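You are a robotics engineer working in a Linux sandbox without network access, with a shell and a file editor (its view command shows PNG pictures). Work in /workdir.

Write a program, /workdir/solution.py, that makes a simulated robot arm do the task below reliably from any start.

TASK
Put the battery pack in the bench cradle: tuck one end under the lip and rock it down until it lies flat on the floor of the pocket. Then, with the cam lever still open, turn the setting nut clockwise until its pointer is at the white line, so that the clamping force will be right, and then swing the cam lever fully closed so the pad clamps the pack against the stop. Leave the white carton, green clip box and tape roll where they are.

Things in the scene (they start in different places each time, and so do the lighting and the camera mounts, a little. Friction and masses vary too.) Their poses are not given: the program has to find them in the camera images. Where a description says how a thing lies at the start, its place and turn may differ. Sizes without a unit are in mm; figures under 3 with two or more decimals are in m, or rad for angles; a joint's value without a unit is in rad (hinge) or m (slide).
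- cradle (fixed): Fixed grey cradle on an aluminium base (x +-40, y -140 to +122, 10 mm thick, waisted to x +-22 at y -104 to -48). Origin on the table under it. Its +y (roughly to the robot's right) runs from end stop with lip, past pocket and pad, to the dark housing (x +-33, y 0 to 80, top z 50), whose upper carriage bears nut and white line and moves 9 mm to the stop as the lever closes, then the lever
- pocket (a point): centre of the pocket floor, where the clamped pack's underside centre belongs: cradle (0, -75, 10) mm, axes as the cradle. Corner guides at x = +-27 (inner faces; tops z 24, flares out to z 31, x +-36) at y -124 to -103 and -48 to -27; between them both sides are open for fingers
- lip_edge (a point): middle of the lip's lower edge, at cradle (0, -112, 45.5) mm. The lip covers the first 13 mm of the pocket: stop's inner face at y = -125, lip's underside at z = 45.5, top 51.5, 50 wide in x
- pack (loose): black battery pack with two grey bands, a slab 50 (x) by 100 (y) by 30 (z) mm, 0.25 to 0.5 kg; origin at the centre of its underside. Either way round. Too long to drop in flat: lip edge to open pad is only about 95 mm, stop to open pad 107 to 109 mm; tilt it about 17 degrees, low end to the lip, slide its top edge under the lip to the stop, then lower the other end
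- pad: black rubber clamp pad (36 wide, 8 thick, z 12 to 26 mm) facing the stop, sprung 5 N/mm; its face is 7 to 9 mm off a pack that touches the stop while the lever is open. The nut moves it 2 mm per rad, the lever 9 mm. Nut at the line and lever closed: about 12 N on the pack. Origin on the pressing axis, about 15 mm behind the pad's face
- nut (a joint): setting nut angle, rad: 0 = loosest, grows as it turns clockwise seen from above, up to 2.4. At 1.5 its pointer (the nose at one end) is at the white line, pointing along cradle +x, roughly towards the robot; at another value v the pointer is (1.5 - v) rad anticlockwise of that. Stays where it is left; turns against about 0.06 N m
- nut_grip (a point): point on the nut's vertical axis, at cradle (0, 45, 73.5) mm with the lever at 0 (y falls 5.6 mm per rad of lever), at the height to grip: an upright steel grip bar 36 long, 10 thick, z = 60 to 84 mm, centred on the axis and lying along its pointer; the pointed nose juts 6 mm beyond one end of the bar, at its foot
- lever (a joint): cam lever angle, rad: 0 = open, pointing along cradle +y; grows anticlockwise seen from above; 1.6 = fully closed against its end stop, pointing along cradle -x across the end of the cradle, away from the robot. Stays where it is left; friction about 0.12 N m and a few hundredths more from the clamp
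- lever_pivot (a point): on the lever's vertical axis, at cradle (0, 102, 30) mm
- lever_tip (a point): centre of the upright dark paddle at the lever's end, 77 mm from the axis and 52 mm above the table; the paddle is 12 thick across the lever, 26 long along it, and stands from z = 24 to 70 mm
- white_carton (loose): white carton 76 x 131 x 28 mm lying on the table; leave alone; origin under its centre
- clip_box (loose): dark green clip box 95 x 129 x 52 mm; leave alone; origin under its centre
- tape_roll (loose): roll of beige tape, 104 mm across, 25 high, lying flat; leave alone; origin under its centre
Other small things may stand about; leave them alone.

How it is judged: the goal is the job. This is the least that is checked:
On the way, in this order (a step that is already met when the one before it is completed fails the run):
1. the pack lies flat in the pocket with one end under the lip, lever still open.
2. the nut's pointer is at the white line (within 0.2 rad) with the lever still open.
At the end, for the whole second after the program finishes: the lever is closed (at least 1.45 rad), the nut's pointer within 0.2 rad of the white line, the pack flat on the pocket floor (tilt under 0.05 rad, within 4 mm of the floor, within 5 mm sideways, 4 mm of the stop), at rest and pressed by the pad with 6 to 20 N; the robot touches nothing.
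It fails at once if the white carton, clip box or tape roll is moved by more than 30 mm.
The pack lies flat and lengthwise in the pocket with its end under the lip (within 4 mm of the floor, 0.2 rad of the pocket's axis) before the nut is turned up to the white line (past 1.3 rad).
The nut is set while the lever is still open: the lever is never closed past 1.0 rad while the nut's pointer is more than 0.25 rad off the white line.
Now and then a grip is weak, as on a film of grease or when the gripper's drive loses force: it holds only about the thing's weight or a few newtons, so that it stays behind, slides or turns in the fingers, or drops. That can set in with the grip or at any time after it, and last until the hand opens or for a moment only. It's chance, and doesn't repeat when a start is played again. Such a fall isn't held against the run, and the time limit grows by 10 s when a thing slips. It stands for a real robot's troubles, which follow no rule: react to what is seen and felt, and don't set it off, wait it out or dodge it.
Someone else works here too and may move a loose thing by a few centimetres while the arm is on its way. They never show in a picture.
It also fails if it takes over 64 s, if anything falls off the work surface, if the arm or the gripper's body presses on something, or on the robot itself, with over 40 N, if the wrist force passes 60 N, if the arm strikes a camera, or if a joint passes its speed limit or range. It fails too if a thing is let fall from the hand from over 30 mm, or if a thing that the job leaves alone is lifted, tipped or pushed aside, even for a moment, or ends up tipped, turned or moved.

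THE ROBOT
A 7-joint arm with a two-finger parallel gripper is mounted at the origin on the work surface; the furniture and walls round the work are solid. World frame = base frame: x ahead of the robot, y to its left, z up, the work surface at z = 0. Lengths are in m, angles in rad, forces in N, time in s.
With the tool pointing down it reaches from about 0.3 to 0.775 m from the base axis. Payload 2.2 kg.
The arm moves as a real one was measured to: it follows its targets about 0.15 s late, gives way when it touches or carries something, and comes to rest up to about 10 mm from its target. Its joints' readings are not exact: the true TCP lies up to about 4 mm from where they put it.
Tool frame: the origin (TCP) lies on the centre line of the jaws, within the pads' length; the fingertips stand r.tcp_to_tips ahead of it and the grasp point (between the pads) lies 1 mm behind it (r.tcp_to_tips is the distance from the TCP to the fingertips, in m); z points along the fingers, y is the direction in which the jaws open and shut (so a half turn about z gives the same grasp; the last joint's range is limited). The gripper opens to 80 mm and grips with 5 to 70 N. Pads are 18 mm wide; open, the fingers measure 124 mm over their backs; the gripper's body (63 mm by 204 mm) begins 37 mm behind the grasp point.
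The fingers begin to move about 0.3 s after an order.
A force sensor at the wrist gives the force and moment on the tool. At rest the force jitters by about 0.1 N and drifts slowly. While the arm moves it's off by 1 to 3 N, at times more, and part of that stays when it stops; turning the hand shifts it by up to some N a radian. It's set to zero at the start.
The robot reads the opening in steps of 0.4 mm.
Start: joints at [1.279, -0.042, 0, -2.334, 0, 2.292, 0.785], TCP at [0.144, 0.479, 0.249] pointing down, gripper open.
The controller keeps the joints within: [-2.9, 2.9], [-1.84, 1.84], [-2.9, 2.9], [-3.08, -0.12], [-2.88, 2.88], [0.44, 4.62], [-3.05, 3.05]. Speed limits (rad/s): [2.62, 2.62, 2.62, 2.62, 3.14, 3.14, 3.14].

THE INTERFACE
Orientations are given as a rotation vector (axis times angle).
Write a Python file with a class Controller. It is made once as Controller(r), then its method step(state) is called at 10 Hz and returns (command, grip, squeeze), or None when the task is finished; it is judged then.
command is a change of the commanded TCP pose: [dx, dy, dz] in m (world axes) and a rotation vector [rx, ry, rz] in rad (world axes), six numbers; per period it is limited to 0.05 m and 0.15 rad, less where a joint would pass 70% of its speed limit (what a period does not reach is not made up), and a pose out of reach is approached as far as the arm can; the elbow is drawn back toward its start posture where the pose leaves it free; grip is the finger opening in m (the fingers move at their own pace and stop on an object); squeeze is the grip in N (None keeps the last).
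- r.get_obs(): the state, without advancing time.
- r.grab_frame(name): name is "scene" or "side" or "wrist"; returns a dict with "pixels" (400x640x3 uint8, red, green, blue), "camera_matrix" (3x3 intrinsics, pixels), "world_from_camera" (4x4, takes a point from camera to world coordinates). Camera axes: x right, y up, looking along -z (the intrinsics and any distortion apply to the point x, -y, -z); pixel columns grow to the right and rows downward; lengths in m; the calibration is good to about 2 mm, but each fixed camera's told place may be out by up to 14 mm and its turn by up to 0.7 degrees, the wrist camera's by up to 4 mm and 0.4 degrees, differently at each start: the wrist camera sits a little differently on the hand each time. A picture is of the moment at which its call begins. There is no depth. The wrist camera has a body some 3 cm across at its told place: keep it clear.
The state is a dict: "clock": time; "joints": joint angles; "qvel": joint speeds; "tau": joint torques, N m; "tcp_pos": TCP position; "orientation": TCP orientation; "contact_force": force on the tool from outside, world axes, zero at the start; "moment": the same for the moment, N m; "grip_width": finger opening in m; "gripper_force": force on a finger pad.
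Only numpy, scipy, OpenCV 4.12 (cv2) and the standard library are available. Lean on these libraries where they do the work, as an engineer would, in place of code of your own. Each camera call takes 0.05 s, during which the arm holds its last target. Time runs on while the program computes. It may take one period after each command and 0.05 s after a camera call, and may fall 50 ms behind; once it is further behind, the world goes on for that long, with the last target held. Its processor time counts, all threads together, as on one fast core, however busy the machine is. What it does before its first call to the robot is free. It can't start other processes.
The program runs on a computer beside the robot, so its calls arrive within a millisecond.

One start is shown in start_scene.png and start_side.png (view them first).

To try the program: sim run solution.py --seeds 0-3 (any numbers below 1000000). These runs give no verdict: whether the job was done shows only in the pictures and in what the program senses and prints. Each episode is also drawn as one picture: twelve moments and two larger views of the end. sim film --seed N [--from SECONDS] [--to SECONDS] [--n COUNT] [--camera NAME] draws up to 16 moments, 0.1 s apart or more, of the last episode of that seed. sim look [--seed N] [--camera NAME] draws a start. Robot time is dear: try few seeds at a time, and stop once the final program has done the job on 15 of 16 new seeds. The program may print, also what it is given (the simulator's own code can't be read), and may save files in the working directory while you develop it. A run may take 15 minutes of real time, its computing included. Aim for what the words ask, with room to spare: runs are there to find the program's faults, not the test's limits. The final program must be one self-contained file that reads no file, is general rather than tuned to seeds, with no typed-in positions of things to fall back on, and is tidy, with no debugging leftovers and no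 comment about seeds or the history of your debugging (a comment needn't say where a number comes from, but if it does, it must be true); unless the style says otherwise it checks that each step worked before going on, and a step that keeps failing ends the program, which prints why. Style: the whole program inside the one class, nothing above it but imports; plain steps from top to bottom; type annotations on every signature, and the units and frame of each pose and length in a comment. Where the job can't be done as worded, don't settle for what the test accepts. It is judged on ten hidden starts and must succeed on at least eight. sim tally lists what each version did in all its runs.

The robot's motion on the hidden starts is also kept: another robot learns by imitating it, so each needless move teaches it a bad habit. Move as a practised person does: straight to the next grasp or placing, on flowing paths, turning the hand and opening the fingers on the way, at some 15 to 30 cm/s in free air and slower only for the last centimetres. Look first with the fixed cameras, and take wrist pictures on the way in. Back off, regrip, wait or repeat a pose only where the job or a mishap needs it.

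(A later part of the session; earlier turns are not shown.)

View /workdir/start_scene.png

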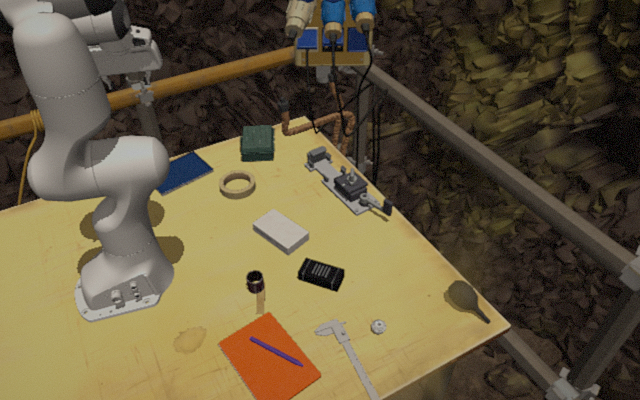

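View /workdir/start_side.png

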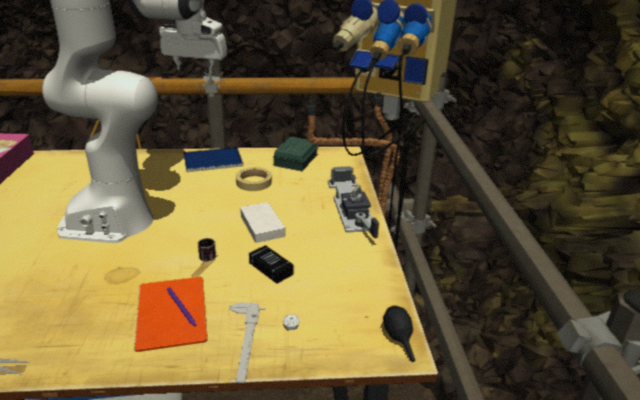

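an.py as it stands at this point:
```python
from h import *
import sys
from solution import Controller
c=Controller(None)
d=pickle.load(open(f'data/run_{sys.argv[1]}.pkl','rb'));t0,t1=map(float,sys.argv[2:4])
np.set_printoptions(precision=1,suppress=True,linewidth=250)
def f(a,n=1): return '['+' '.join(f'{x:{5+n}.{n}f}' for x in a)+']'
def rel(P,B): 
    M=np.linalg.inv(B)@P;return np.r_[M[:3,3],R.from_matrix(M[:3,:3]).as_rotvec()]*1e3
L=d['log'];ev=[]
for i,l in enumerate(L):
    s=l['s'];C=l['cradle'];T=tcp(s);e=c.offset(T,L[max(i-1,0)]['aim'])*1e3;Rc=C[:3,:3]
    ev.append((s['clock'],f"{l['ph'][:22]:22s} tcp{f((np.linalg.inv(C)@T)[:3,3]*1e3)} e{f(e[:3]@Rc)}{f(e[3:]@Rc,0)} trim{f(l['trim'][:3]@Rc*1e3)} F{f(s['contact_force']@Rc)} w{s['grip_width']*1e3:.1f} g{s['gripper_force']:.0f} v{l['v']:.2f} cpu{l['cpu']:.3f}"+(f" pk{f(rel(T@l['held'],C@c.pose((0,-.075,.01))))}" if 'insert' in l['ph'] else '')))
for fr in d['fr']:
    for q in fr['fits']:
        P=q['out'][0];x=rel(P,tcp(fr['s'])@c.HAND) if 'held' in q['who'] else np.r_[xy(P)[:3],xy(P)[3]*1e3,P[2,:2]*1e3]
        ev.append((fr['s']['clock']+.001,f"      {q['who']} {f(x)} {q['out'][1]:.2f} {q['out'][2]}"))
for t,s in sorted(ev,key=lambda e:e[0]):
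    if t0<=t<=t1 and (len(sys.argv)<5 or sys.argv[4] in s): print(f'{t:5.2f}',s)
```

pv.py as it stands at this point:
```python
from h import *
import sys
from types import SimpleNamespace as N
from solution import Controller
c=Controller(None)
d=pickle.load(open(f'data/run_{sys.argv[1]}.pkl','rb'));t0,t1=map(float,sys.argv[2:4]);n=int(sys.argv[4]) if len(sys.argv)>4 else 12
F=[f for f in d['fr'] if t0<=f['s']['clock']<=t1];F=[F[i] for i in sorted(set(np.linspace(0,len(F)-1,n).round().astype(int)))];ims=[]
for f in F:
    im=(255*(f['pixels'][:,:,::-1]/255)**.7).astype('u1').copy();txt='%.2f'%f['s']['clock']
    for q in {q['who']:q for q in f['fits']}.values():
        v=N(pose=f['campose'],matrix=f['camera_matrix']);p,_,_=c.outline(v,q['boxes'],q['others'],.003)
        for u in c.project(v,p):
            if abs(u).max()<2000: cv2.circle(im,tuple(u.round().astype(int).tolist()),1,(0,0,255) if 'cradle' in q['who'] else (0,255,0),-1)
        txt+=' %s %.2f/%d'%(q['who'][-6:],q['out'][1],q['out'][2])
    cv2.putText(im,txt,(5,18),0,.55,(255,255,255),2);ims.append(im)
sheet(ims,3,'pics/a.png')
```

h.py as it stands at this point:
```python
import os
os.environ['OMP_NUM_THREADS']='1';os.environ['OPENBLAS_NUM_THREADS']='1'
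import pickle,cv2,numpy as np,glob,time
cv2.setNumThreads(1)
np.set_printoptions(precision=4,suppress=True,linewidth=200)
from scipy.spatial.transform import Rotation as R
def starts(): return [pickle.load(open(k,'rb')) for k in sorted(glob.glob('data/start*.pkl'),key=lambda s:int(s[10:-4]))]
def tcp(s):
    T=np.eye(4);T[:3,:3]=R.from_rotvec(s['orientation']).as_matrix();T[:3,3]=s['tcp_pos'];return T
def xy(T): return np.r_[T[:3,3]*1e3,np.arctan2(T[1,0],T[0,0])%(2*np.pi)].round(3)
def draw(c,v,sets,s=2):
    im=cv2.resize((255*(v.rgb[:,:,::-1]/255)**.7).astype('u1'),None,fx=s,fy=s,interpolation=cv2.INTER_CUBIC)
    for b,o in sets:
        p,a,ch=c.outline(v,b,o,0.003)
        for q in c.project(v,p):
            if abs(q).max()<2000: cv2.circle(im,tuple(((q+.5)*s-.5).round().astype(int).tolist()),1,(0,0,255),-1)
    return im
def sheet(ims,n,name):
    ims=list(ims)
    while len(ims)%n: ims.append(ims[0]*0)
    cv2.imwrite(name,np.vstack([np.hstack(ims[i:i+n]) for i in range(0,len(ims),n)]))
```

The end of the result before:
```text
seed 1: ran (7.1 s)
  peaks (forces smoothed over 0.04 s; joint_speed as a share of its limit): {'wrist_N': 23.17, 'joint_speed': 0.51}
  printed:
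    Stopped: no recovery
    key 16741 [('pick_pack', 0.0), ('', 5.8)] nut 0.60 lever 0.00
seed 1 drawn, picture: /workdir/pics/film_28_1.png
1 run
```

```bash
cd /workdir; python3 an.py 16741 0 10; python3 pv.py 16741 1 10
```

View /workdir/pics/a.png

```text
 0.00 pick_pack/travel       tcp[ 304.2 -688.1  248.3] e[   3.0  -17.2    1.1][    0     0   -22] trim[   0.0    0.0    0.0] F[   0.0    0.0    0.0] w80.5 g0 v0.11 cpu0.328
 0.00       calibrate_wrist_camera [ 141.8  477.8  250.4 1279.0   -2.5    0.0] 0.92 117
 0.05       survey [ 561.1 -148.2    0.0 3314.0    0.0    0.0] 0.99 314
 0.05       survey [ 445.3 -368.3    0.0  851.0    0.0    0.0] 1.00 116
 0.20 pick_pack/travel       tcp[ 304.2 -688.0  248.2] e[   2.9  -17.1    1.0][    0    -0   -22] trim[   0.0   -0.0    0.0] F[   0.4   -0.4    0.5] w80.5 g0 v0.18 cpu0.005
 0.30 pick_pack/travel       tcp[ 302.8 -683.2  245.2] e[   4.5  -29.8   -0.8][    7    -3   -43] trim[  -0.0    0.2    0.1] F[   0.9   -1.6    0.6] w80.5 g0 v0.25 cpu0.004
 0.40 pick_pack/travel       tcp[ 298.0 -669.1  240.5] e[   3.9  -39.8   -3.9][   18   -10   -64] trim[   0.0    0.5    0.3] F[   0.0   -0.7    0.8] w80.5 g0 v0.32 cpu0.005
 0.50 pick_pack/travel       tcp[ 291.6 -648.2  237.7] e[   2.8  -49.3   -4.6][   27   -18   -84] trim[   0.2    0.7    0.5] F[  -0.2   -2.9    0.9] w74.5 g0 v0.30 cpu0.005
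 0.60 pick_pack/travel       tcp[ 284.9 -620.7  236.6] e[   1.0  -50.5   -3.8][   33   -25   -93] trim[   0.3    1.0    0.7] F[  -0.2   -1.4    0.1] w68.8 g0 v0.30 cpu0.006
 0.70 pick_pack/travel       tcp[ 278.9 -589.3  236.0] e[  -0.0  -47.8   -2.4][   36   -30   -97] trim[   0.5    1.2    0.8] F[  -1.2   -0.2   -1.8] w68.0 g0 v0.30 cpu0.006
 0.80 pick_pack/travel       tcp[ 274.5 -558.0  235.4] e[   0.5  -45.2   -0.9][   36   -33   -99] trim[   0.7    1.4    1.0] F[   0.2    0.8    0.4] w68.0 g0 v0.30 cpu0.005
 0.90 pick_pack/travel       tcp[ 270.9 -527.9  234.2] e[   1.8  -43.8   -0.1][   35   -34   -98] trim[   0.9    1.5    1.0] F[  -0.1   -0.6   -0.1] w68.0 g0 v0.31 cpu0.005
 1.00 pick_pack/travel       tcp[ 266.8 -498.6  232.3] e[   2.9  -44.4    0.3][   32   -34   -98] trim[   1.0    1.6    1.1] F[  -0.2    0.3    1.6] w68.0 g0 v0.30 cpu0.005
 1.10 pick_pack/travel       tcp[ 261.9 -469.2  230.1] e[   2.8  -43.6    0.2][   28   -33   -97] trim[   1.1    1.7    1.2] F[   1.6   -0.8   -0.1] w68.0 g0 v0.30 cpu0.005
 1.20 pick_pack/travel       tcp[ 256.5 -439.9  227.8] e[   2.3  -42.8    0.2][   22   -30   -95] trim[   1.3    1.8    1.3] F[  -0.4   -0.3   -1.0] w68.0 g0 v0.30 cpu0.005
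 1.30 pick_pack/travel       tcp[ 251.1 -411.3  225.7] e[   1.9  -42.8    0.3][   15   -26   -94] trim[   1.4    1.9    1.4] F[   0.2   -0.3    2.0] w68.0 g0 v0.30 cpu0.005
 1.40 pick_pack/travel       tcp[ 245.9 -383.1  223.6] e[   1.6  -43.2    0.5][    7   -19   -92] trim[   1.6    2.0    1.5] F[  -1.8   -1.0   -0.6] w68.0 g0 v0.30 cpu0.005
 1.50 pick_pack/travel       tcp[ 241.1 -354.7  221.6] e[   1.7  -43.0    0.9][    2   -14   -90] trim[   1.7    2.1    1.5] F[  -0.3   -0.2   -0.5] w68.0 g0 v0.31 cpu0.005
 1.60 pick_pack/travel       tcp[ 236.7 -325.8  219.9] e[   2.3  -43.7    1.7][   -2   -10   -90] trim[   1.9    2.1    1.6] F[   0.3   -3.3   -2.0] w68.0 g0 v0.29 cpu0.005
 1.70 pick_pack/travel       tcp[ 232.2 -296.6  218.4] e[   2.8  -42.6    2.7][   -4    -7   -88] trim[   2.0    2.2    1.6] F[   1.0    0.1   -0.8] w68.0 g0 v0.29 cpu0.005
 1.80 pick_pack/travel       tcp[ 228.2 -267.4  216.6] e[   3.6  -41.6    3.5][   -8    -3   -86] trim[   2.1    2.3    1.6] F[   0.0   -1.9    2.4] w68.0 g0 v0.29 cpu0.005
 1.90 pick_pack/travel       tcp[ 225.8 -239.3  213.7] e[   6.0  -41.5    3.2][  -11    -1   -84] trim[   2.1    2.4    1.6] F[  -1.1   -1.3    1.5] w68.0 g0 v0.30 cpu0.004
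 2.00 pick_pack/travel       tcp[ 223.1 -211.8  211.9] e[   8.3  -42.7    4.2][  -14     3   -83] trim[   2.1    2.5    1.6] F[  -0.7   -1.0   -1.2] w68.0 g0 v0.29 cpu0.005
 2.10 pick_pack/travel       tcp[ 219.9 -184.7  211.8] e[   9.8  -43.4    6.9][  -20    11   -80] trim[   2.0    2.6    1.5] F[  -0.8   -1.1    0.0] w68.0 g0 v0.29 cpu0.005
 2.20 pick_pack/travel       tcp[ 217.0 -157.3  211.3] e[  11.6  -43.6    9.4][  -27    15   -78] trim[   1.8    2.7    1.3] F[  -2.2   -1.9   -1.6] w68.0 g0 v0.29 cpu0.005
 2.30 pick_pack/travel       tcp[ 214.6 -130.2  209.8] e[  14.0  -44.2   10.9][  -32    12   -77] trim[   1.6    2.9    1.1] F[  -2.4   -1.0    0.4] w68.0 g0 v0.29 cpu0.005
 2.40 pick_pack/travel       tcp[ 210.8 -103.5  207.7] e[  15.0  -45.0   11.9][  -38    13   -75] trim[   1.3    3.1    0.9] F[  -1.0    0.4    2.2] w68.0 g0 v0.28 cpu0.004
 2.50 pick_pack/travel       tcp[ 206.7  -75.2  204.5] e[  15.5  -43.8   12.1][  -32    17   -70] trim[   1.0    3.3    0.6] F[  -2.4   -1.7    0.6] w68.0 g0 v0.28 cpu0.074
 2.65 pick_pack/travel       tcp[ 202.8  -35.7  198.8] e[  18.6  -44.5   11.6][  -23    19   -72] trim[   0.6    3.5    0.4] F[  -0.9   -0.8    1.4] w68.0 g0 v0.28 cpu0.041
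 2.80 pick_pack/travel       tcp[ 197.0   -1.9  192.3] e[  19.6  -50.5   10.9][  -29    19   -72] trim[   0.2    3.8    0.2] F[  -0.2    0.2    2.3] w68.0 g0 v0.27 cpu0.085
 2.80       sight_pack [ 442.7 -372.6   -0.3 4008.0    0.0    0.0] 1.00 72
 2.80       sight_pack [ 442.7 -372.7   -0.3 4008.0    0.0    0.0] 1.00 72
 2.95 pick_pack/travel       tcp[ 191.6   29.4  183.3] e[  18.0  -61.3    8.6][  -38    13   -91] trim[  -0.4    4.6    0.2] F[   1.0    0.4   -0.0] w68.0 g0 v0.27 cpu0.047
 2.95       sight_pack [ 442.8 -373.0   -0.9 4010.0    0.0    0.0] 1.00 84
 3.10 pick_pack/travel       tcp[ 186.0   50.9  177.1] e[  18.8  -78.1   10.3][  -32     1  -104] trim[  -0.8    6.1    0.1] F[  -0.6   -0.7   -0.7] w68.0 g0 v0.26 cpu0.046
 3.10       sight_pack [ 442.8 -373.6   -1.6 4012.0    0.0    0.0] 1.00 96
 3.25 pick_pack/travel       tcp[ 179.8   69.6  174.9] e[  18.5  -96.2   18.2][  -20    -3  -122] trim[  -1.4    8.5   -0.3] F[  -1.5   -2.7   -1.5] w68.0 g0 v0.25 cpu0.049
 3.25       sight_pack [ 442.7 -374.4   -2.7 4014.0    0.0    0.0] 1.00 116
 3.40 pick_pack/travel       tcp[ 174.2   97.9  177.2] e[  18.2 -101.3   37.0][    1     5  -143] trim[  -2.0   12.1   -1.3] F[  -1.1   -0.5    0.2] w68.0 g0 v0.22 cpu0.047
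 3.40       sight_pack [ 442.6 -374.7   -3.2 4014.0    0.0    0.0] 1.00 116
 3.55 pick_pack/travel       tcp[ 170.0  133.1  176.2] e[  14.5  -69.8   67.8][   41    11  -107] trim[  -3.8   12.8   -3.9] F[  -0.8   -0.3    1.6] w68.0 g0 v0.18 cpu0.046
 3.55       sight_pack [ 442.1 -374.2   -3.2 4013.0    0.0    0.0] 1.00 116
 3.70 pick_pack/travel       tcp[ 173.5  144.7  144.1] e[  17.6  -57.6   62.3][   17    -3   -67] trim[  -6.5   13.3   -7.5] F[   0.2    0.2   -1.2] w68.0 g0 v0.14 cpu0.034
 3.70       sight_pack [ 442.4 -374.1   -2.8 4014.0    0.0    0.0] 1.00 116
 3.85 pick_pack/travel       tcp[ 172.3  140.7  103.3] e[  16.6  -61.6   42.6][  -23   -12   -45] trim[  -9.8   13.9  -10.4] F[  -1.4   -2.4   -2.6] w68.0 g0 v0.11 cpu0.034
 3.85       sight_pack [ 442.5 -374.5   -2.8 4016.0    0.0    0.0] 1.00 99
 4.00 pick_pack/travel       tcp[ 166.5  139.4   74.4] e[  10.9  -63.2   30.3][  -38   -10   -36] trim[  -9.8   13.9  -12.0] F[  -0.4   -2.1   -1.7] w68.0 g0 v0.09 cpu0.046
 4.00       sight_pack [ 442.4 -374.6   -2.7 4019.0    0.0    0.0] 1.00 66
 4.15 pick_pack/travel       tcp[ 162.0  141.0   54.7] e[   6.3  -61.8   23.2][  -36   -10   -31] trim[  -9.8   13.9  -12.0] F[  -1.5   -0.9    0.1] w68.0 g0 v0.06 cpu0.046
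 4.15       sight_pack [ 442.3 -374.7   -2.4 4018.0    0.0    0.0] 1.00 51
 4.30 pick_pack/travel       tcp[ 160.6  142.0   39.6] e[   4.7  -60.8   17.5][  -29   -11   -23] trim[  -9.8   13.9  -12.0] F[  -1.2   -2.0    2.4] w68.0 g2 v0.02 cpu0.028
 4.45 pick_pack/travel       tcp[ 159.5  143.8   38.6] e[   3.6  -59.0   19.5][   -7   -15   -27] trim[  -9.8   13.9  -12.0] F[   2.0   -5.4   14.4] w68.0 g7 v0.02 cpu0.035
 4.45       sight_pack [ 443.6 -376.1   -2.3 4025.0    0.0    0.0] 1.00 42
 4.60 pick_pack/close_finger tcp[ 159.3  144.5   38.0] e[   4.5  -60.0   19.3][    9   -19   -34] trim[  -9.8   13.9  -12.0] F[   1.4   -6.2   15.0] w68.0 g7 v0.00 cpu0.001
 4.70 pick_pack/close_finger tcp[ 159.3  144.9   37.8] e[   4.5  -59.6   19.0][   15   -20   -31] trim[  -9.8   13.9  -12.0] F[   1.6   -6.5   15.7] w68.0 g8 v0.00 cpu0.002
 4.80 pick_pack/close_finger tcp[ 159.2  145.6   37.6] e[   4.4  -58.9   18.9][   20   -20   -28] trim[  -9.8   13.9  -12.0] F[   1.8   -7.1   17.0] w68.0 g8 v0.00 cpu0.001
 4.90 pick_pack/close_finger tcp[ 159.0  146.2   37.5] e[   4.2  -58.3   18.7][   25   -20   -26] trim[  -9.8   13.9  -12.0] F[   2.4   -6.9   17.6] w68.0 g9 v0.00 cpu0.002
 5.00 pick_pack/close_finger tcp[ 159.6  148.0   37.4] e[   4.8  -56.5   18.7][   31   -20   -25] trim[  -9.8   13.9  -12.0] F[   5.0   -3.8   17.5] w62.0 g9 v0.00 cpu0.002
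 5.10 pick_pack/close_finger tcp[ 161.2  150.9   37.5] e[   6.4  -53.6   18.7][   37   -20   -25] trim[  -9.8   13.9  -12.0] F[   5.2   -3.4   17.0] w52.2 g9 v0.00 cpu0.002
 5.20 pick_pack/close_finger tcp[ 162.3  153.2   37.6] e[   7.5  -51.3   18.8][   42   -19   -24] trim[  -9.8   13.9  -12.0] F[   5.5   -1.6   17.0] w42.3 g9 v0.00 cpu0.002
 5.30 pick_pack/close_finger tcp[ 162.2  154.8   37.8] e[   7.4  -49.7   19.0][   45   -15   -24] trim[  -9.8   13.9  -12.0] F[   5.3   -0.2   17.2] w32.5 g9 v0.00 cpu0.002
 5.40 pick_pack/close_finger tcp[ 161.5  155.7   37.9] e[   6.7  -48.7   19.2][   46   -10   -23] trim[  -9.8   13.9  -12.0] F[   3.7   -2.1   16.3] w22.7 g18 v0.00 cpu0.002
 5.50 pick_pack/close_finger tcp[ 158.3  153.7   38.2] e[   3.5  -50.8   19.5][   42    -3   -19] trim[  -9.8   13.9  -12.0] F[   2.8   -1.9   18.1] w12.5 g9 v0.00 cpu0.001
 5.60 pick_pack/close_finger tcp[ 155.9  152.2   38.3] e[   1.1  -52.3   19.6][   40     3   -17] trim[  -9.8   13.9  -12.0] F[   1.6   -3.5   16.2] w3.0 g8 v0.00 cpu0.003
 5.70 pick_pack/close_finger tcp[ 155.8  152.4   38.3] e[   1.0  -52.1   19.6][   40     4   -17] trim[  -9.8   13.9  -12.0] F[   3.9   -2.4   19.6] w0.8 g10 v0.00 cpu0.002
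 5.80                        tcp[ 155.9  152.4   38.3] e[   1.1  -52.1   19.6][   39     6   -18] trim[  -9.8   13.9  -12.0] F[   2.7   -2.4   18.0] w0.4 g9 v0.00 cpu0.000
```

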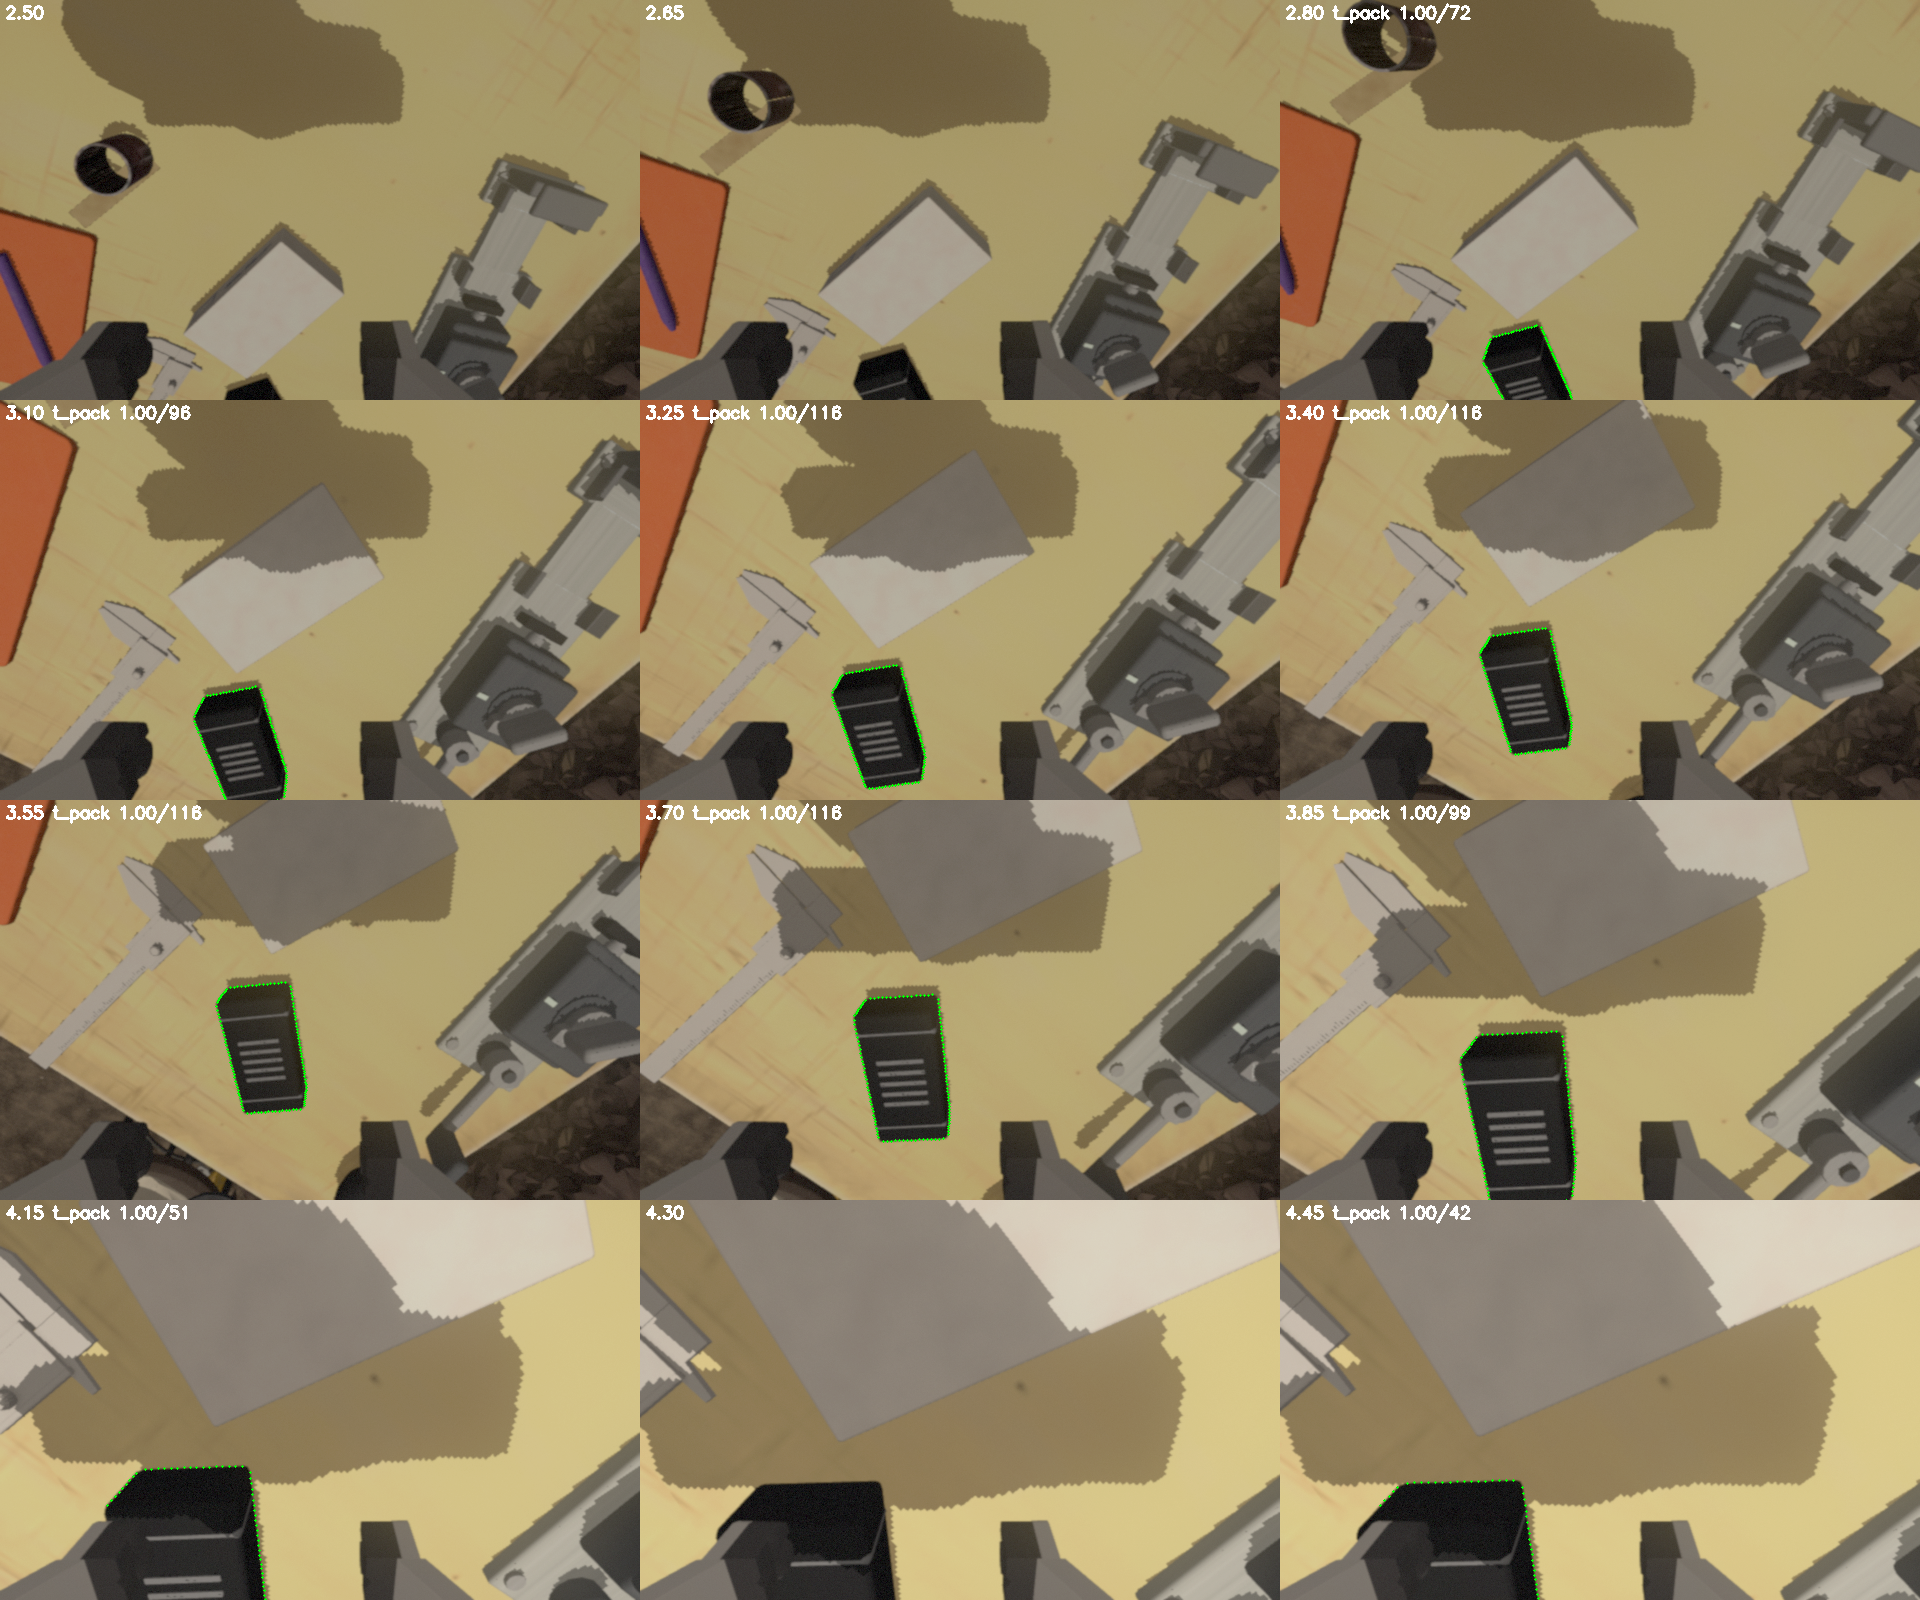

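```bash
cd /workdir; python3 -c "
from h import *
np.set_printoptions(precision=2)
d=pickle.load(open('data/run_16741.pkl','rb'))
for l in d['log'][:42]: s=l['s'];print(round(s['clock'],2),s['tcp_pos'],s['joints'],s['qvel'])
"
```

```text
0.0 [0.14 0.48 0.25] [ 1.28 -0.04  0.   -2.34  0.    2.29  0.79] [-0.  0.  0.  0.  0.  0.  0.]
0.2 [0.14 0.48 0.25] [ 1.28 -0.04 -0.   -2.34 -0.    2.29  0.79] [ 0.   -0.   -0.01 -0.02  0.    0.    0.  ]
0.3 [0.15 0.47 0.25] [ 1.28 -0.04 -0.01 -2.35  0.    2.29  0.78] [-0.05 -0.07 -0.1  -0.19 -0.   -0.   -0.22]
0.4 [0.15 0.46 0.24] [ 1.27 -0.06 -0.02 -2.38  0.    2.29  0.74] [-0.12 -0.23 -0.16 -0.36  0.   -0.   -0.43]
0.5 [0.16 0.44 0.24] [ 1.25 -0.09 -0.04 -2.42 -0.    2.29  0.69] [-0.17 -0.43 -0.21 -0.52 -0.   -0.   -0.61]
0.6 [0.17 0.41 0.24] [ 1.23 -0.14 -0.06 -2.48 -0.01  2.29  0.62] [-0.22 -0.59 -0.27 -0.66 -0.09 -0.   -0.73]
0.7 [0.19 0.38 0.24] [ 1.21 -0.21 -0.09 -2.55 -0.02  2.29  0.55] [-0.24 -0.66 -0.29 -0.69 -0.16 -0.   -0.76]
0.8 [0.2  0.35 0.24] [ 1.18 -0.27 -0.12 -2.61 -0.04  2.29  0.47] [-0.26 -0.66 -0.3  -0.66 -0.21 -0.   -0.75]
0.9 [0.2  0.33 0.23] [ 1.16 -0.34 -0.15 -2.68 -0.06  2.29  0.4 ] [-0.3  -0.62 -0.32 -0.61 -0.27 -0.   -0.76]
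1.0 [0.21 0.3  0.23] [ 1.12 -0.4  -0.18 -2.73 -0.09  2.29  0.32] [-0.36 -0.59 -0.33 -0.55 -0.32 -0.   -0.79]
1.1 [0.22 0.27 0.23] [ 1.08 -0.46 -0.22 -2.79 -0.12  2.29  0.24] [-0.43 -0.55 -0.38 -0.49 -0.37 -0.   -0.85]
1.2 [0.23 0.24 0.23] [ 1.04 -0.51 -0.26 -2.83 -0.16  2.29  0.15] [-0.47 -0.52 -0.41 -0.43 -0.42  0.   -0.87]
1.3 [0.24 0.21 0.23] [ 0.99 -0.56 -0.3  -2.87 -0.21  2.29  0.06] [-0.5  -0.48 -0.44 -0.36 -0.46 -0.   -0.89]
1.4 [0.25 0.19 0.22] [ 0.94 -0.6  -0.35 -2.91 -0.26  2.29 -0.02] [-0.52 -0.42 -0.48 -0.3  -0.5  -0.   -0.91]
1.5 [0.26 0.16 0.22] [ 0.89 -0.64 -0.4  -2.93 -0.31  2.29 -0.12] [-0.54 -0.36 -0.52 -0.21 -0.52 -0.07 -0.94]
1.6 [0.27 0.13 0.22] [ 0.83 -0.67 -0.45 -2.95 -0.36  2.28 -0.21] [-0.54 -0.28 -0.54 -0.12 -0.53 -0.09 -0.97]
1.7 [0.28 0.1  0.22] [ 0.78 -0.7  -0.51 -2.95 -0.41  2.27 -0.31] [-0.53 -0.19 -0.58 -0.03 -0.53 -0.07 -1.01]
1.8 [0.29 0.08 0.22] [ 0.73 -0.71 -0.56 -2.95 -0.46  2.27 -0.41] [-0.5  -0.1  -0.6   0.   -0.49  0.01 -1.01]
1.9 [0.3  0.05 0.21] [ 0.68 -0.72 -0.62 -2.95 -0.51  2.27 -0.51] [-0.42 -0.01 -0.6   0.07 -0.46  0.   -0.99]
2.0 [0.3  0.02 0.21] [ 0.64 -0.72 -0.68 -2.94 -0.55  2.27 -0.61] [-0.33  0.   -0.62  0.16 -0.41 -0.   -0.98]
2.1 [ 0.31 -0.    0.21] [ 0.62 -0.72 -0.75 -2.92 -0.59  2.27 -0.71] [-0.23  0.04 -0.66  0.24 -0.35  0.   -0.99]
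2.2 [ 0.32 -0.03  0.21] [ 0.6  -0.71 -0.81 -2.89 -0.62  2.27 -0.81] [-0.14  0.15 -0.65  0.32 -0.24  0.   -1.  ]
2.3 [ 0.33 -0.06  0.21] [ 0.59 -0.69 -0.88 -2.86 -0.64  2.27 -0.91] [-0.06  0.28 -0.62  0.38 -0.09  0.04 -1.02]
2.4 [ 0.34 -0.08  0.21] [ 0.58 -0.65 -0.94 -2.82 -0.64  2.28 -1.02] [-0.    0.42 -0.59  0.42  0.    0.21 -1.06]
2.5 [ 0.34 -0.11  0.2 ] [ 0.58 -0.6  -0.99 -2.78 -0.64  2.31 -1.12] [ 0.    0.55 -0.55  0.42  0.03  0.31 -1.08]
2.65 [ 0.36 -0.15  0.2 ] [ 0.59 -0.52 -1.07 -2.72 -0.61  2.35 -1.28] [ 0.1   0.55 -0.4   0.34  0.32  0.27 -0.92]
2.8 [ 0.37 -0.18  0.19] [ 0.64 -0.42 -1.16 -2.65 -0.53  2.4  -1.45] [ 0.47  0.62 -0.74  0.45  0.53  0.24 -1.06]
2.95 [ 0.38 -0.21  0.18] [ 0.75 -0.33 -1.32 -2.58 -0.44  2.43 -1.62] [ 0.89  0.54 -1.03  0.41  0.49  0.15 -0.86]
3.1 [ 0.39 -0.23  0.18] [ 0.91 -0.27 -1.49 -2.53 -0.39  2.45 -1.72] [ 1.01  0.25 -1.05  0.31  0.2   0.04 -0.46]
3.25 [ 0.4  -0.25  0.17] [ 1.07 -0.25 -1.66 -2.48 -0.37  2.45 -1.78] [ 1.    0.01 -1.09  0.34  0.    0.   -0.3 ]
3.4 [ 0.41 -0.27  0.18] [ 1.23 -0.25 -1.85 -2.41 -0.38  2.45 -1.83] [ 0.93 -0.11 -1.1   0.43 -0.24 -0.   -0.27]
3.55 [ 0.42 -0.31  0.18] [ 1.37 -0.31 -2.01 -2.33 -0.48  2.45 -1.85] [ 0.73 -0.57 -0.93  0.44 -0.64 -0.02  0.  ]
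3.7 [ 0.41 -0.32  0.14] [ 1.46 -0.42 -2.14 -2.29 -0.59  2.45 -1.84] [ 0.51 -0.82 -0.65  0.18 -0.67 -0.    0.17]
3.85 [ 0.42 -0.32  0.1 ] [ 1.53 -0.53 -2.22 -2.26 -0.69  2.46 -1.79] [ 0.37 -0.7  -0.42  0.2  -0.56  0.11  0.27]
4.0 [ 0.42 -0.31  0.07] [ 1.58 -0.62 -2.27 -2.23 -0.77  2.47 -1.75] [ 0.28 -0.45 -0.29  0.22 -0.41  0.08  0.21]
4.15 [ 0.43 -0.31  0.05] [ 1.62 -0.68 -2.32 -2.2  -0.83  2.48 -1.72] [ 0.2  -0.31 -0.21  0.17 -0.33  0.07  0.17]
4.3 [ 0.43 -0.32  0.04] [ 1.65 -0.72 -2.34 -2.18 -0.88  2.5  -1.69] [ 0.1  -0.21 -0.15  0.09 -0.3   0.08  0.18]
4.45 [ 0.43 -0.32  0.04] [ 1.65 -0.72 -2.35 -2.18 -0.92  2.5  -1.66] [ 0.04 -0.   -0.02 -0.   -0.19  0.    0.18]
4.6 [ 0.43 -0.32  0.04] [ 1.66 -0.72 -2.35 -2.18 -0.95  2.5  -1.63] [ 0.01 -0.   -0.   -0.   -0.13 -0.    0.1 ]
4.7 [ 0.43 -0.32  0.04] [ 1.66 -0.72 -2.35 -2.18 -0.96  2.5  -1.63] [-0.   -0.01  0.    0.   -0.09 -0.    0.03]
4.8 [ 0.43 -0.32  0.04] [ 1.66 -0.72 -2.35 -2.18 -0.97  2.5  -1.62] [ 0.   -0.01  0.    0.01 -0.09 -0.    0.05]
4.9 [ 0.43 -0.32  0.04] [ 1.66 -0.72 -2.35 -2.18 -0.98  2.5  -1.62] [-0.   -0.01  0.    0.01 -0.09 -0.    0.05]
```

```bash
cd /workdir; cat > ik.py <<'E'
from h import *
DH=[(0,.333,0),(0,0,-np.pi/2),(0,.316,np.pi/2),(.0825,0,np.pi/2),(-.0825,.384,-np.pi/2),(0,0,np.pi/2),(.088,0,np.pi/2)]
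def fk(q):
    T=np.eye(4);Z=[];P=[]
    for (a,d,al),t in zip(DH,q):
        ca,sa,ct,st=np.cos(al),np.sin(al),np.cos(t),np.sin(t)
        T=T@np.array([[ct,-st,0,a],[st*ca,ct*ca,-sa,-sa*d],[st*sa,ct*sa,ca,ca*d],[0,0,0,1]]);Z.append(T[:3,2]);P.append(T[:3,3])
    E=np.eye(4);E[:3,:3]=R.from_euler('z',-np.pi/4).as_matrix();E[2,3]=.107+.1044;T=T@E
    Z=np.array(Z);return T,np.vstack([np.cross(Z,T[:3,3]-np.array(P)).T,Z.T])
Q0=np.array([1.279,-.042,0,-2.334,0,2.292,.785])
if __name__=='__main__':
  np.set_printoptions(precision=2)
  d=pickle.load(open('data/p1_10118.pkl','rb'))
  for name,S in (('p1',[l[0] for l in d['log']][::3]),('run',[l['s'] for l in pickle.load(open('data/run_16741.pkl','rb'))['log']][::2])):
    for s in S:
        q=s['joints'];T,J=fk(q);n=np.linalg.svd(J)[2][-1];n*=np.sign(n[0])
        print(round(s['clock'],2),s['tcp_pos'],q,(T[:3,3]-s['tcp_pos'])*1e3,'null v %.3f pull %.3f'%(n@s['qvel'],n@(Q0-q)),'smin %.3f'%np.linalg.svd(J)[1][-1])
E
python3 ik.py
```

```text
0.0 [0.14 0.48 0.25] [ 1.28 -0.04  0.   -2.34 -0.    2.29  0.79] [-0.  -0.  -0.2] null v 0.000 pull 0.000 smin 0.219
0.45 [0.15 0.48 0.25] [ 1.28 -0.04 -0.   -2.34  0.    2.29  0.79] [-0.  -0.  -0.2] null v 0.023 pull -0.003 smin 0.219
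0.75 [0.17 0.45 0.24] [ 1.25 -0.06 -0.04 -2.38 -0.    2.29  0.72] [-0.  -0.  -0.2] null v -0.013 pull -0.003 smin 0.221
1.05 [0.21 0.41 0.24] [ 1.19 -0.13 -0.1  -2.46 -0.01  2.29  0.59] [-0.   -0.01 -0.2 ] null v -0.033 pull 0.010 smin 0.223
1.35 [0.26 0.34 0.24] [ 1.1  -0.2  -0.18 -2.54 -0.04  2.3   0.41] [-0.01 -0.01 -0.2 ] null v -0.077 pull 0.036 smin 0.218
1.65 [0.32 0.27 0.23] [ 0.99 -0.24 -0.29 -2.58 -0.09  2.32  0.19] [-0.01 -0.   -0.2 ] null v -0.131 pull 0.075 smin 0.206
1.95 [0.37 0.2  0.23] [ 0.87 -0.24 -0.39 -2.58 -0.11  2.34 -0.05] [-0.   0.  -0.2] null v -0.178 pull 0.122 smin 0.191
2.3 [0.43 0.13 0.23] [ 0.76 -0.18 -0.48 -2.52 -0.11  2.35 -0.31] [-0.   0.  -0.2] null v -0.156 pull 0.152 smin 0.179
2.65 [0.48 0.06 0.23] [ 0.65 -0.05 -0.52 -2.39 -0.04  2.36 -0.56] [ 0.  -0.  -0.2] null v -0.201 pull 0.124 smin 0.170
2.95 [0.52 0.03 0.23] [ 0.58  0.05 -0.52 -2.3   0.03  2.36 -0.71] [ 0.  -0.  -0.2] null v -0.170 pull 0.060 smin 0.171
3.25 [0.54 0.   0.22] [ 0.49  0.13 -0.49 -2.23  0.07  2.36 -0.81] [ 0.  -0.  -0.2] null v -0.246 pull 0.026 smin 0.176
3.55 [0.55 0.   0.22] [ 0.44  0.14 -0.44 -2.21  0.07  2.35 -0.82] [ 0.  -0.  -0.2] null v -0.215 pull 0.080 smin 0.183
3.85 [0.55 0.   0.22] [ 0.39  0.14 -0.4  -2.21  0.07  2.35 -0.82] [ 0.  -0.  -0.2] null v -0.197 pull 0.146 smin 0.188
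4.2 [0.55 0.   0.22] [ 0.35  0.14 -0.35 -2.2   0.07  2.35 -0.82] [ 0.   0.  -0.2] null v -0.130 pull 0.213 smin 0.193
4.5 [0.55 0.01 0.21] [ 0.32  0.16 -0.31 -2.2   0.07  2.35 -0.82] [-0.   0.  -0.2] null v -0.170 pull 0.239 smin 0.197
4.8 [0.55 0.02 0.16] [ 0.3   0.26 -0.26 -2.2   0.09  2.43 -0.82] [-0.  -0.  -0.2] null v -0.137 pull 0.148 smin 0.201
5.1 [0.56 0.04 0.13] [ 0.28  0.35 -0.21 -2.17  0.1   2.49 -0.8 ] [-0.  -0.  -0.2] null v -0.119 pull 0.045 smin 0.203
5.4 [0.56 0.04 0.12] [ 0.26  0.38 -0.18 -2.15  0.1   2.5  -0.8 ] [-0.  -0.  -0.2] null v -0.084 pull 0.048 smin 0.203
5.7 [0.56 0.04 0.12] [ 0.24  0.38 -0.17 -2.15  0.1   2.5  -0.8 ] [-0.  -0.  -0.2] null v -0.076 pull 0.076 smin 0.204
6.05 [0.57 0.04 0.12] [ 0.22  0.38 -0.15 -2.15  0.1   2.5  -0.79] [-0.   0.  -0.2] null v -0.048 pull 0.103 smin 0.204
6.35 [0.57 0.02 0.12] [ 0.18  0.38 -0.14 -2.15  0.1   2.5  -0.8 ] [-0.   0.  -0.2] null v -0.123 pull 0.127 smin 0.204
6.65 [ 0.57 -0.03  0.12] [ 0.09  0.38 -0.14 -2.15  0.1   2.5  -0.88] [-0.   0.  -0.2] null v -0.113 pull 0.164 smin 0.204
6.95 [ 0.56 -0.07  0.12] [ 0.02  0.38 -0.14 -2.14  0.1   2.5  -0.96] [-0.   0.  -0.2] null v -0.053 pull 0.191 smin 0.204
7.25 [ 0.56 -0.08  0.12] [-0.    0.38 -0.13 -2.14  0.1   2.5  -0.97] [-0.   0.  -0.2] null v -0.045 pull 0.208 smin 0.204
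7.55 [ 0.56 -0.08  0.12] [-0.01  0.38 -0.12 -2.14  0.09  2.5  -0.97] [-0.   0.  -0.2] null v -0.066 pull 0.226 smin 0.204
7.9 [ 0.56 -0.08  0.12] [-0.03  0.38 -0.11 -2.14  0.08  2.5  -0.97] [-0.   0.  -0.2] null v -0.031 pull 0.248 smin 0.205
8.2 [ 0.56 -0.08  0.12] [-0.03  0.38 -0.11 -2.14  0.08  2.5  -0.88] [-0.   0.  -0.2] null v -0.196 pull 0.273 smin 0.205
8.5 [ 0.57 -0.07  0.12] [-0.01  0.38 -0.12 -2.14  0.08  2.5  -0.55] [-0.   0.  -0.2] null v -0.169 pull 0.339 smin 0.204
8.8 [ 0.57 -0.06  0.12] [ 0.06  0.38 -0.17 -2.14  0.11  2.5  -0.12] [-0.   0.  -0.2] null v -0.100 pull 0.364 smin 0.203
9.1 [ 0.57 -0.05  0.12] [ 0.12  0.38 -0.21 -2.14  0.13  2.5   0.29] [-0.   0.  -0.2] null v -0.133 pull 0.390 smin 0.202
9.4 [ 0.57 -0.05  0.12] [ 0.14  0.38 -0.22 -2.14  0.14  2.5   0.53] [-0.  -0.  -0.2] null v -0.102 pull 0.428 smin 0.201
9.7 [ 0.57 -0.05  0.12] [ 0.14  0.38 -0.22 -2.14  0.14  2.5   0.57] [-0.  -0.  -0.2] null v -0.009 pull 0.439 smin 0.201
10.0 [ 0.57 -0.05  0.12] [ 0.13  0.38 -0.22 -2.14  0.14  2.5   0.58] [-0.   0.  -0.2] null v -0.084 pull 0.453 smin 0.202
10.35 [ 0.57 -0.05  0.12] [ 0.11  0.38 -0.19 -2.14  0.14  2.5   0.59] [-0.   0.  -0.2] null v -0.083 pull 0.486 smin 0.203
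10.65 [ 0.56 -0.07  0.12] [ 0.07  0.38 -0.19 -2.15  0.13  2.5   0.64] [-0.   0.  -0.2] null v -0.200 pull 0.527 smin 0.203
10.95 [ 0.55 -0.12  0.12] [ 0.01  0.38 -0.22 -2.15  0.13  2.5   0.75] [-0.   0.  -0.2] null v -0.159 pull 0.575 smin 0.202
11.25 [ 0.54 -0.17  0.12] [-0.05  0.37 -0.26 -2.16  0.13  2.5   0.89] [-0.  -0.  -0.2] null v -0.176 pull 0.626 smin 0.201
11.55 [ 0.52 -0.21  0.13] [-0.1   0.37 -0.27 -2.16  0.13  2.5   1.  ] [-0.  -0.  -0.2] null v -0.176 pull 0.678 smin 0.200
11.85 [ 0.52 -0.22  0.13] [-0.13  0.37 -0.27 -2.16  0.13  2.5   1.06] [-0.  -0.  -0.2] null v -0.074 pull 0.710 smin 0.200
12.15 [ 0.52 -0.22  0.13] [-0.15  0.36 -0.25 -2.16  0.13  2.5   1.07] [-0.  -0.  -0.2] null v -0.109 pull 0.744 smin 0.201
0.0 [0.14 0.48 0.25] [ 1.28 -0.04  0.   -2.34  0.    2.29  0.79] [-0.  -0.  -0.2] null v -0.004 pull 0.000 smin 0.219
0.3 [0.15 0.47 0.25] [ 1.28 -0.04 -0.01 -2.35  0.    2.29  0.78] [-0.  -0.  -0.2] null v 0.032 pull -0.002 smin 0.220
0.5 [0.16 0.44 0.24] [ 1.25 -0.09 -0.04 -2.42 -0.    2.29  0.69] [-0.   -0.01 -0.2 ] null v -0.012 pull -0.002 smin 0.223
0.7 [0.19 0.38 0.24] [ 1.21 -0.21 -0.09 -2.55 -0.02  2.29  0.55] [-0.01 -0.01 -0.2 ] null v -0.036 pull 0.013 smin 0.223
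0.9 [0.2  0.33 0.23] [ 1.16 -0.34 -0.15 -2.68 -0.06  2.29  0.4 ] [-0.01 -0.01 -0.2 ] null v -0.058 pull 0.040 smin 0.209
1.1 [0.22 0.27 0.23] [ 1.08 -0.46 -0.22 -2.79 -0.12  2.29  0.24] [-0.01 -0.01 -0.2 ] null v -0.097 pull 0.069 smin 0.188
1.3 [0.24 0.21 0.23] [ 0.99 -0.56 -0.3  -2.87 -0.21  2.29  0.06] [-0.  -0.  -0.2] null v -0.064 pull 0.088 smin 0.169
1.5 [0.26 0.16 0.22] [ 0.89 -0.64 -0.4  -2.93 -0.31  2.29 -0.12] [-0.  -0.  -0.2] null v -0.009 pull 0.086 smin 0.154
1.7 [0.28 0.1  0.22] [ 0.78 -0.7  -0.51 -2.95 -0.41  2.27 -0.31] [-0.   0.  -0.2] null v -0.001 pull 0.069 smin 0.145
1.9 [0.3  0.05 0.21] [ 0.68 -0.72 -0.62 -2.95 -0.51  2.27 -0.51] [-0.   0.  -0.2] null v -0.005 pull 0.046 smin 0.139
2.1 [ 0.31 -0.    0.21] [ 0.62 -0.72 -0.75 -2.92 -0.59  2.27 -0.71] [ 0.   0.  -0.2] null v 0.054 pull 0.016 smin 0.137
2.3 [ 0.33 -0.06  0.21] [ 0.59 -0.69 -0.88 -2.86 -0.64  2.27 -0.91] [ 0.    0.01 -0.2 ] null v -0.125 pull 0.000 smin 0.137
2.5 [ 0.34 -0.11  0.2 ] [ 0.58 -0.6  -0.99 -2.78 -0.64  2.31 -1.12] [ 0.    0.01 -0.2 ] null v -0.403 pull 0.047 smin 0.131
2.8 [ 0.37 -0.18  0.19] [ 0.64 -0.42 -1.16 -2.65 -0.53  2.4  -1.45] [ 0.    0.01 -0.2 ] null v -0.412 pull 0.222 smin 0.103
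3.1 [ 0.39 -0.23  0.18] [ 0.91 -0.27 -1.49 -2.53 -0.39  2.45 -1.72] [-0.    0.01 -0.2 ] null v -0.035 pull 0.613 smin 0.057
3.4 [ 0.41 -0.27  0.18] [ 1.23 -0.25 -1.85 -2.41 -0.38  2.45 -1.83] [ 0.  -0.  -0.2] null v 0.700 pull -1.497 smin 0.064
3.7 [ 0.41 -0.32  0.14] [ 1.46 -0.42 -2.14 -2.29 -0.59  2.45 -1.84] [-0.  -0.  -0.2] null v -0.114 pull -1.641 smin 0.123
4.0 [ 0.42 -0.31  0.07] [ 1.58 -0.62 -2.27 -2.23 -0.77  2.47 -1.75] [-0.    0.01 -0.2 ] null v -0.172 pull -1.467 smin 0.167
4.3 [ 0.43 -0.32  0.04] [ 1.65 -0.72 -2.34 -2.18 -0.88  2.5  -1.69] [-0.    0.01 -0.2 ] null v -0.150 pull -1.377 smin 0.186
4.6 [ 0.43 -0.32  0.04] [ 1.66 -0.72 -2.35 -2.18 -0.95  2.5  -1.63] [-0.  -0.  -0.2] null v -0.092 pull -1.327 smin 0.187
4.8 [ 0.43 -0.32  0.04] [ 1.66 -0.72 -2.35 -2.18 -0.97  2.5  -1.62] [-0.  -0.  -0.2] null v -0.067 pull -1.310 smin 0.187
5.0 [ 0.43 -0.32  0.04] [ 1.65 -0.72 -2.35 -2.17 -0.99  2.5  -1.61] [-0.   -0.01 -0.2 ] null v -0.095 pull -1.291 smin 0.188
5.2 [ 0.43 -0.33  0.04] [ 1.64 -0.73 -2.35 -2.17 -1.01  2.5  -1.61] [-0.   -0.01 -0.2 ] null v -0.113 pull -1.264 smin 0.188
5.4 [ 0.43 -0.33  0.04] [ 1.63 -0.74 -2.34 -2.17 -1.02  2.5  -1.6 ] [-0.   -0.01 -0.2 ] null v -0.115 pull -1.217 smin 0.189
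5.6 [ 0.43 -0.32  0.04] [ 1.62 -0.75 -2.32 -2.16 -1.04  2.49 -1.6 ] [ 0.   -0.01 -0.2 ] null v -0.117 pull -1.156 smin 0.189
5.8 [ 0.43 -0.33  0.04] [ 1.61 -0.76 -2.31 -2.16 -1.05  2.49 -1.59] [ 0.   -0.01 -0.2 ] null v -0.123 pull -1.112 smin 0.190
```

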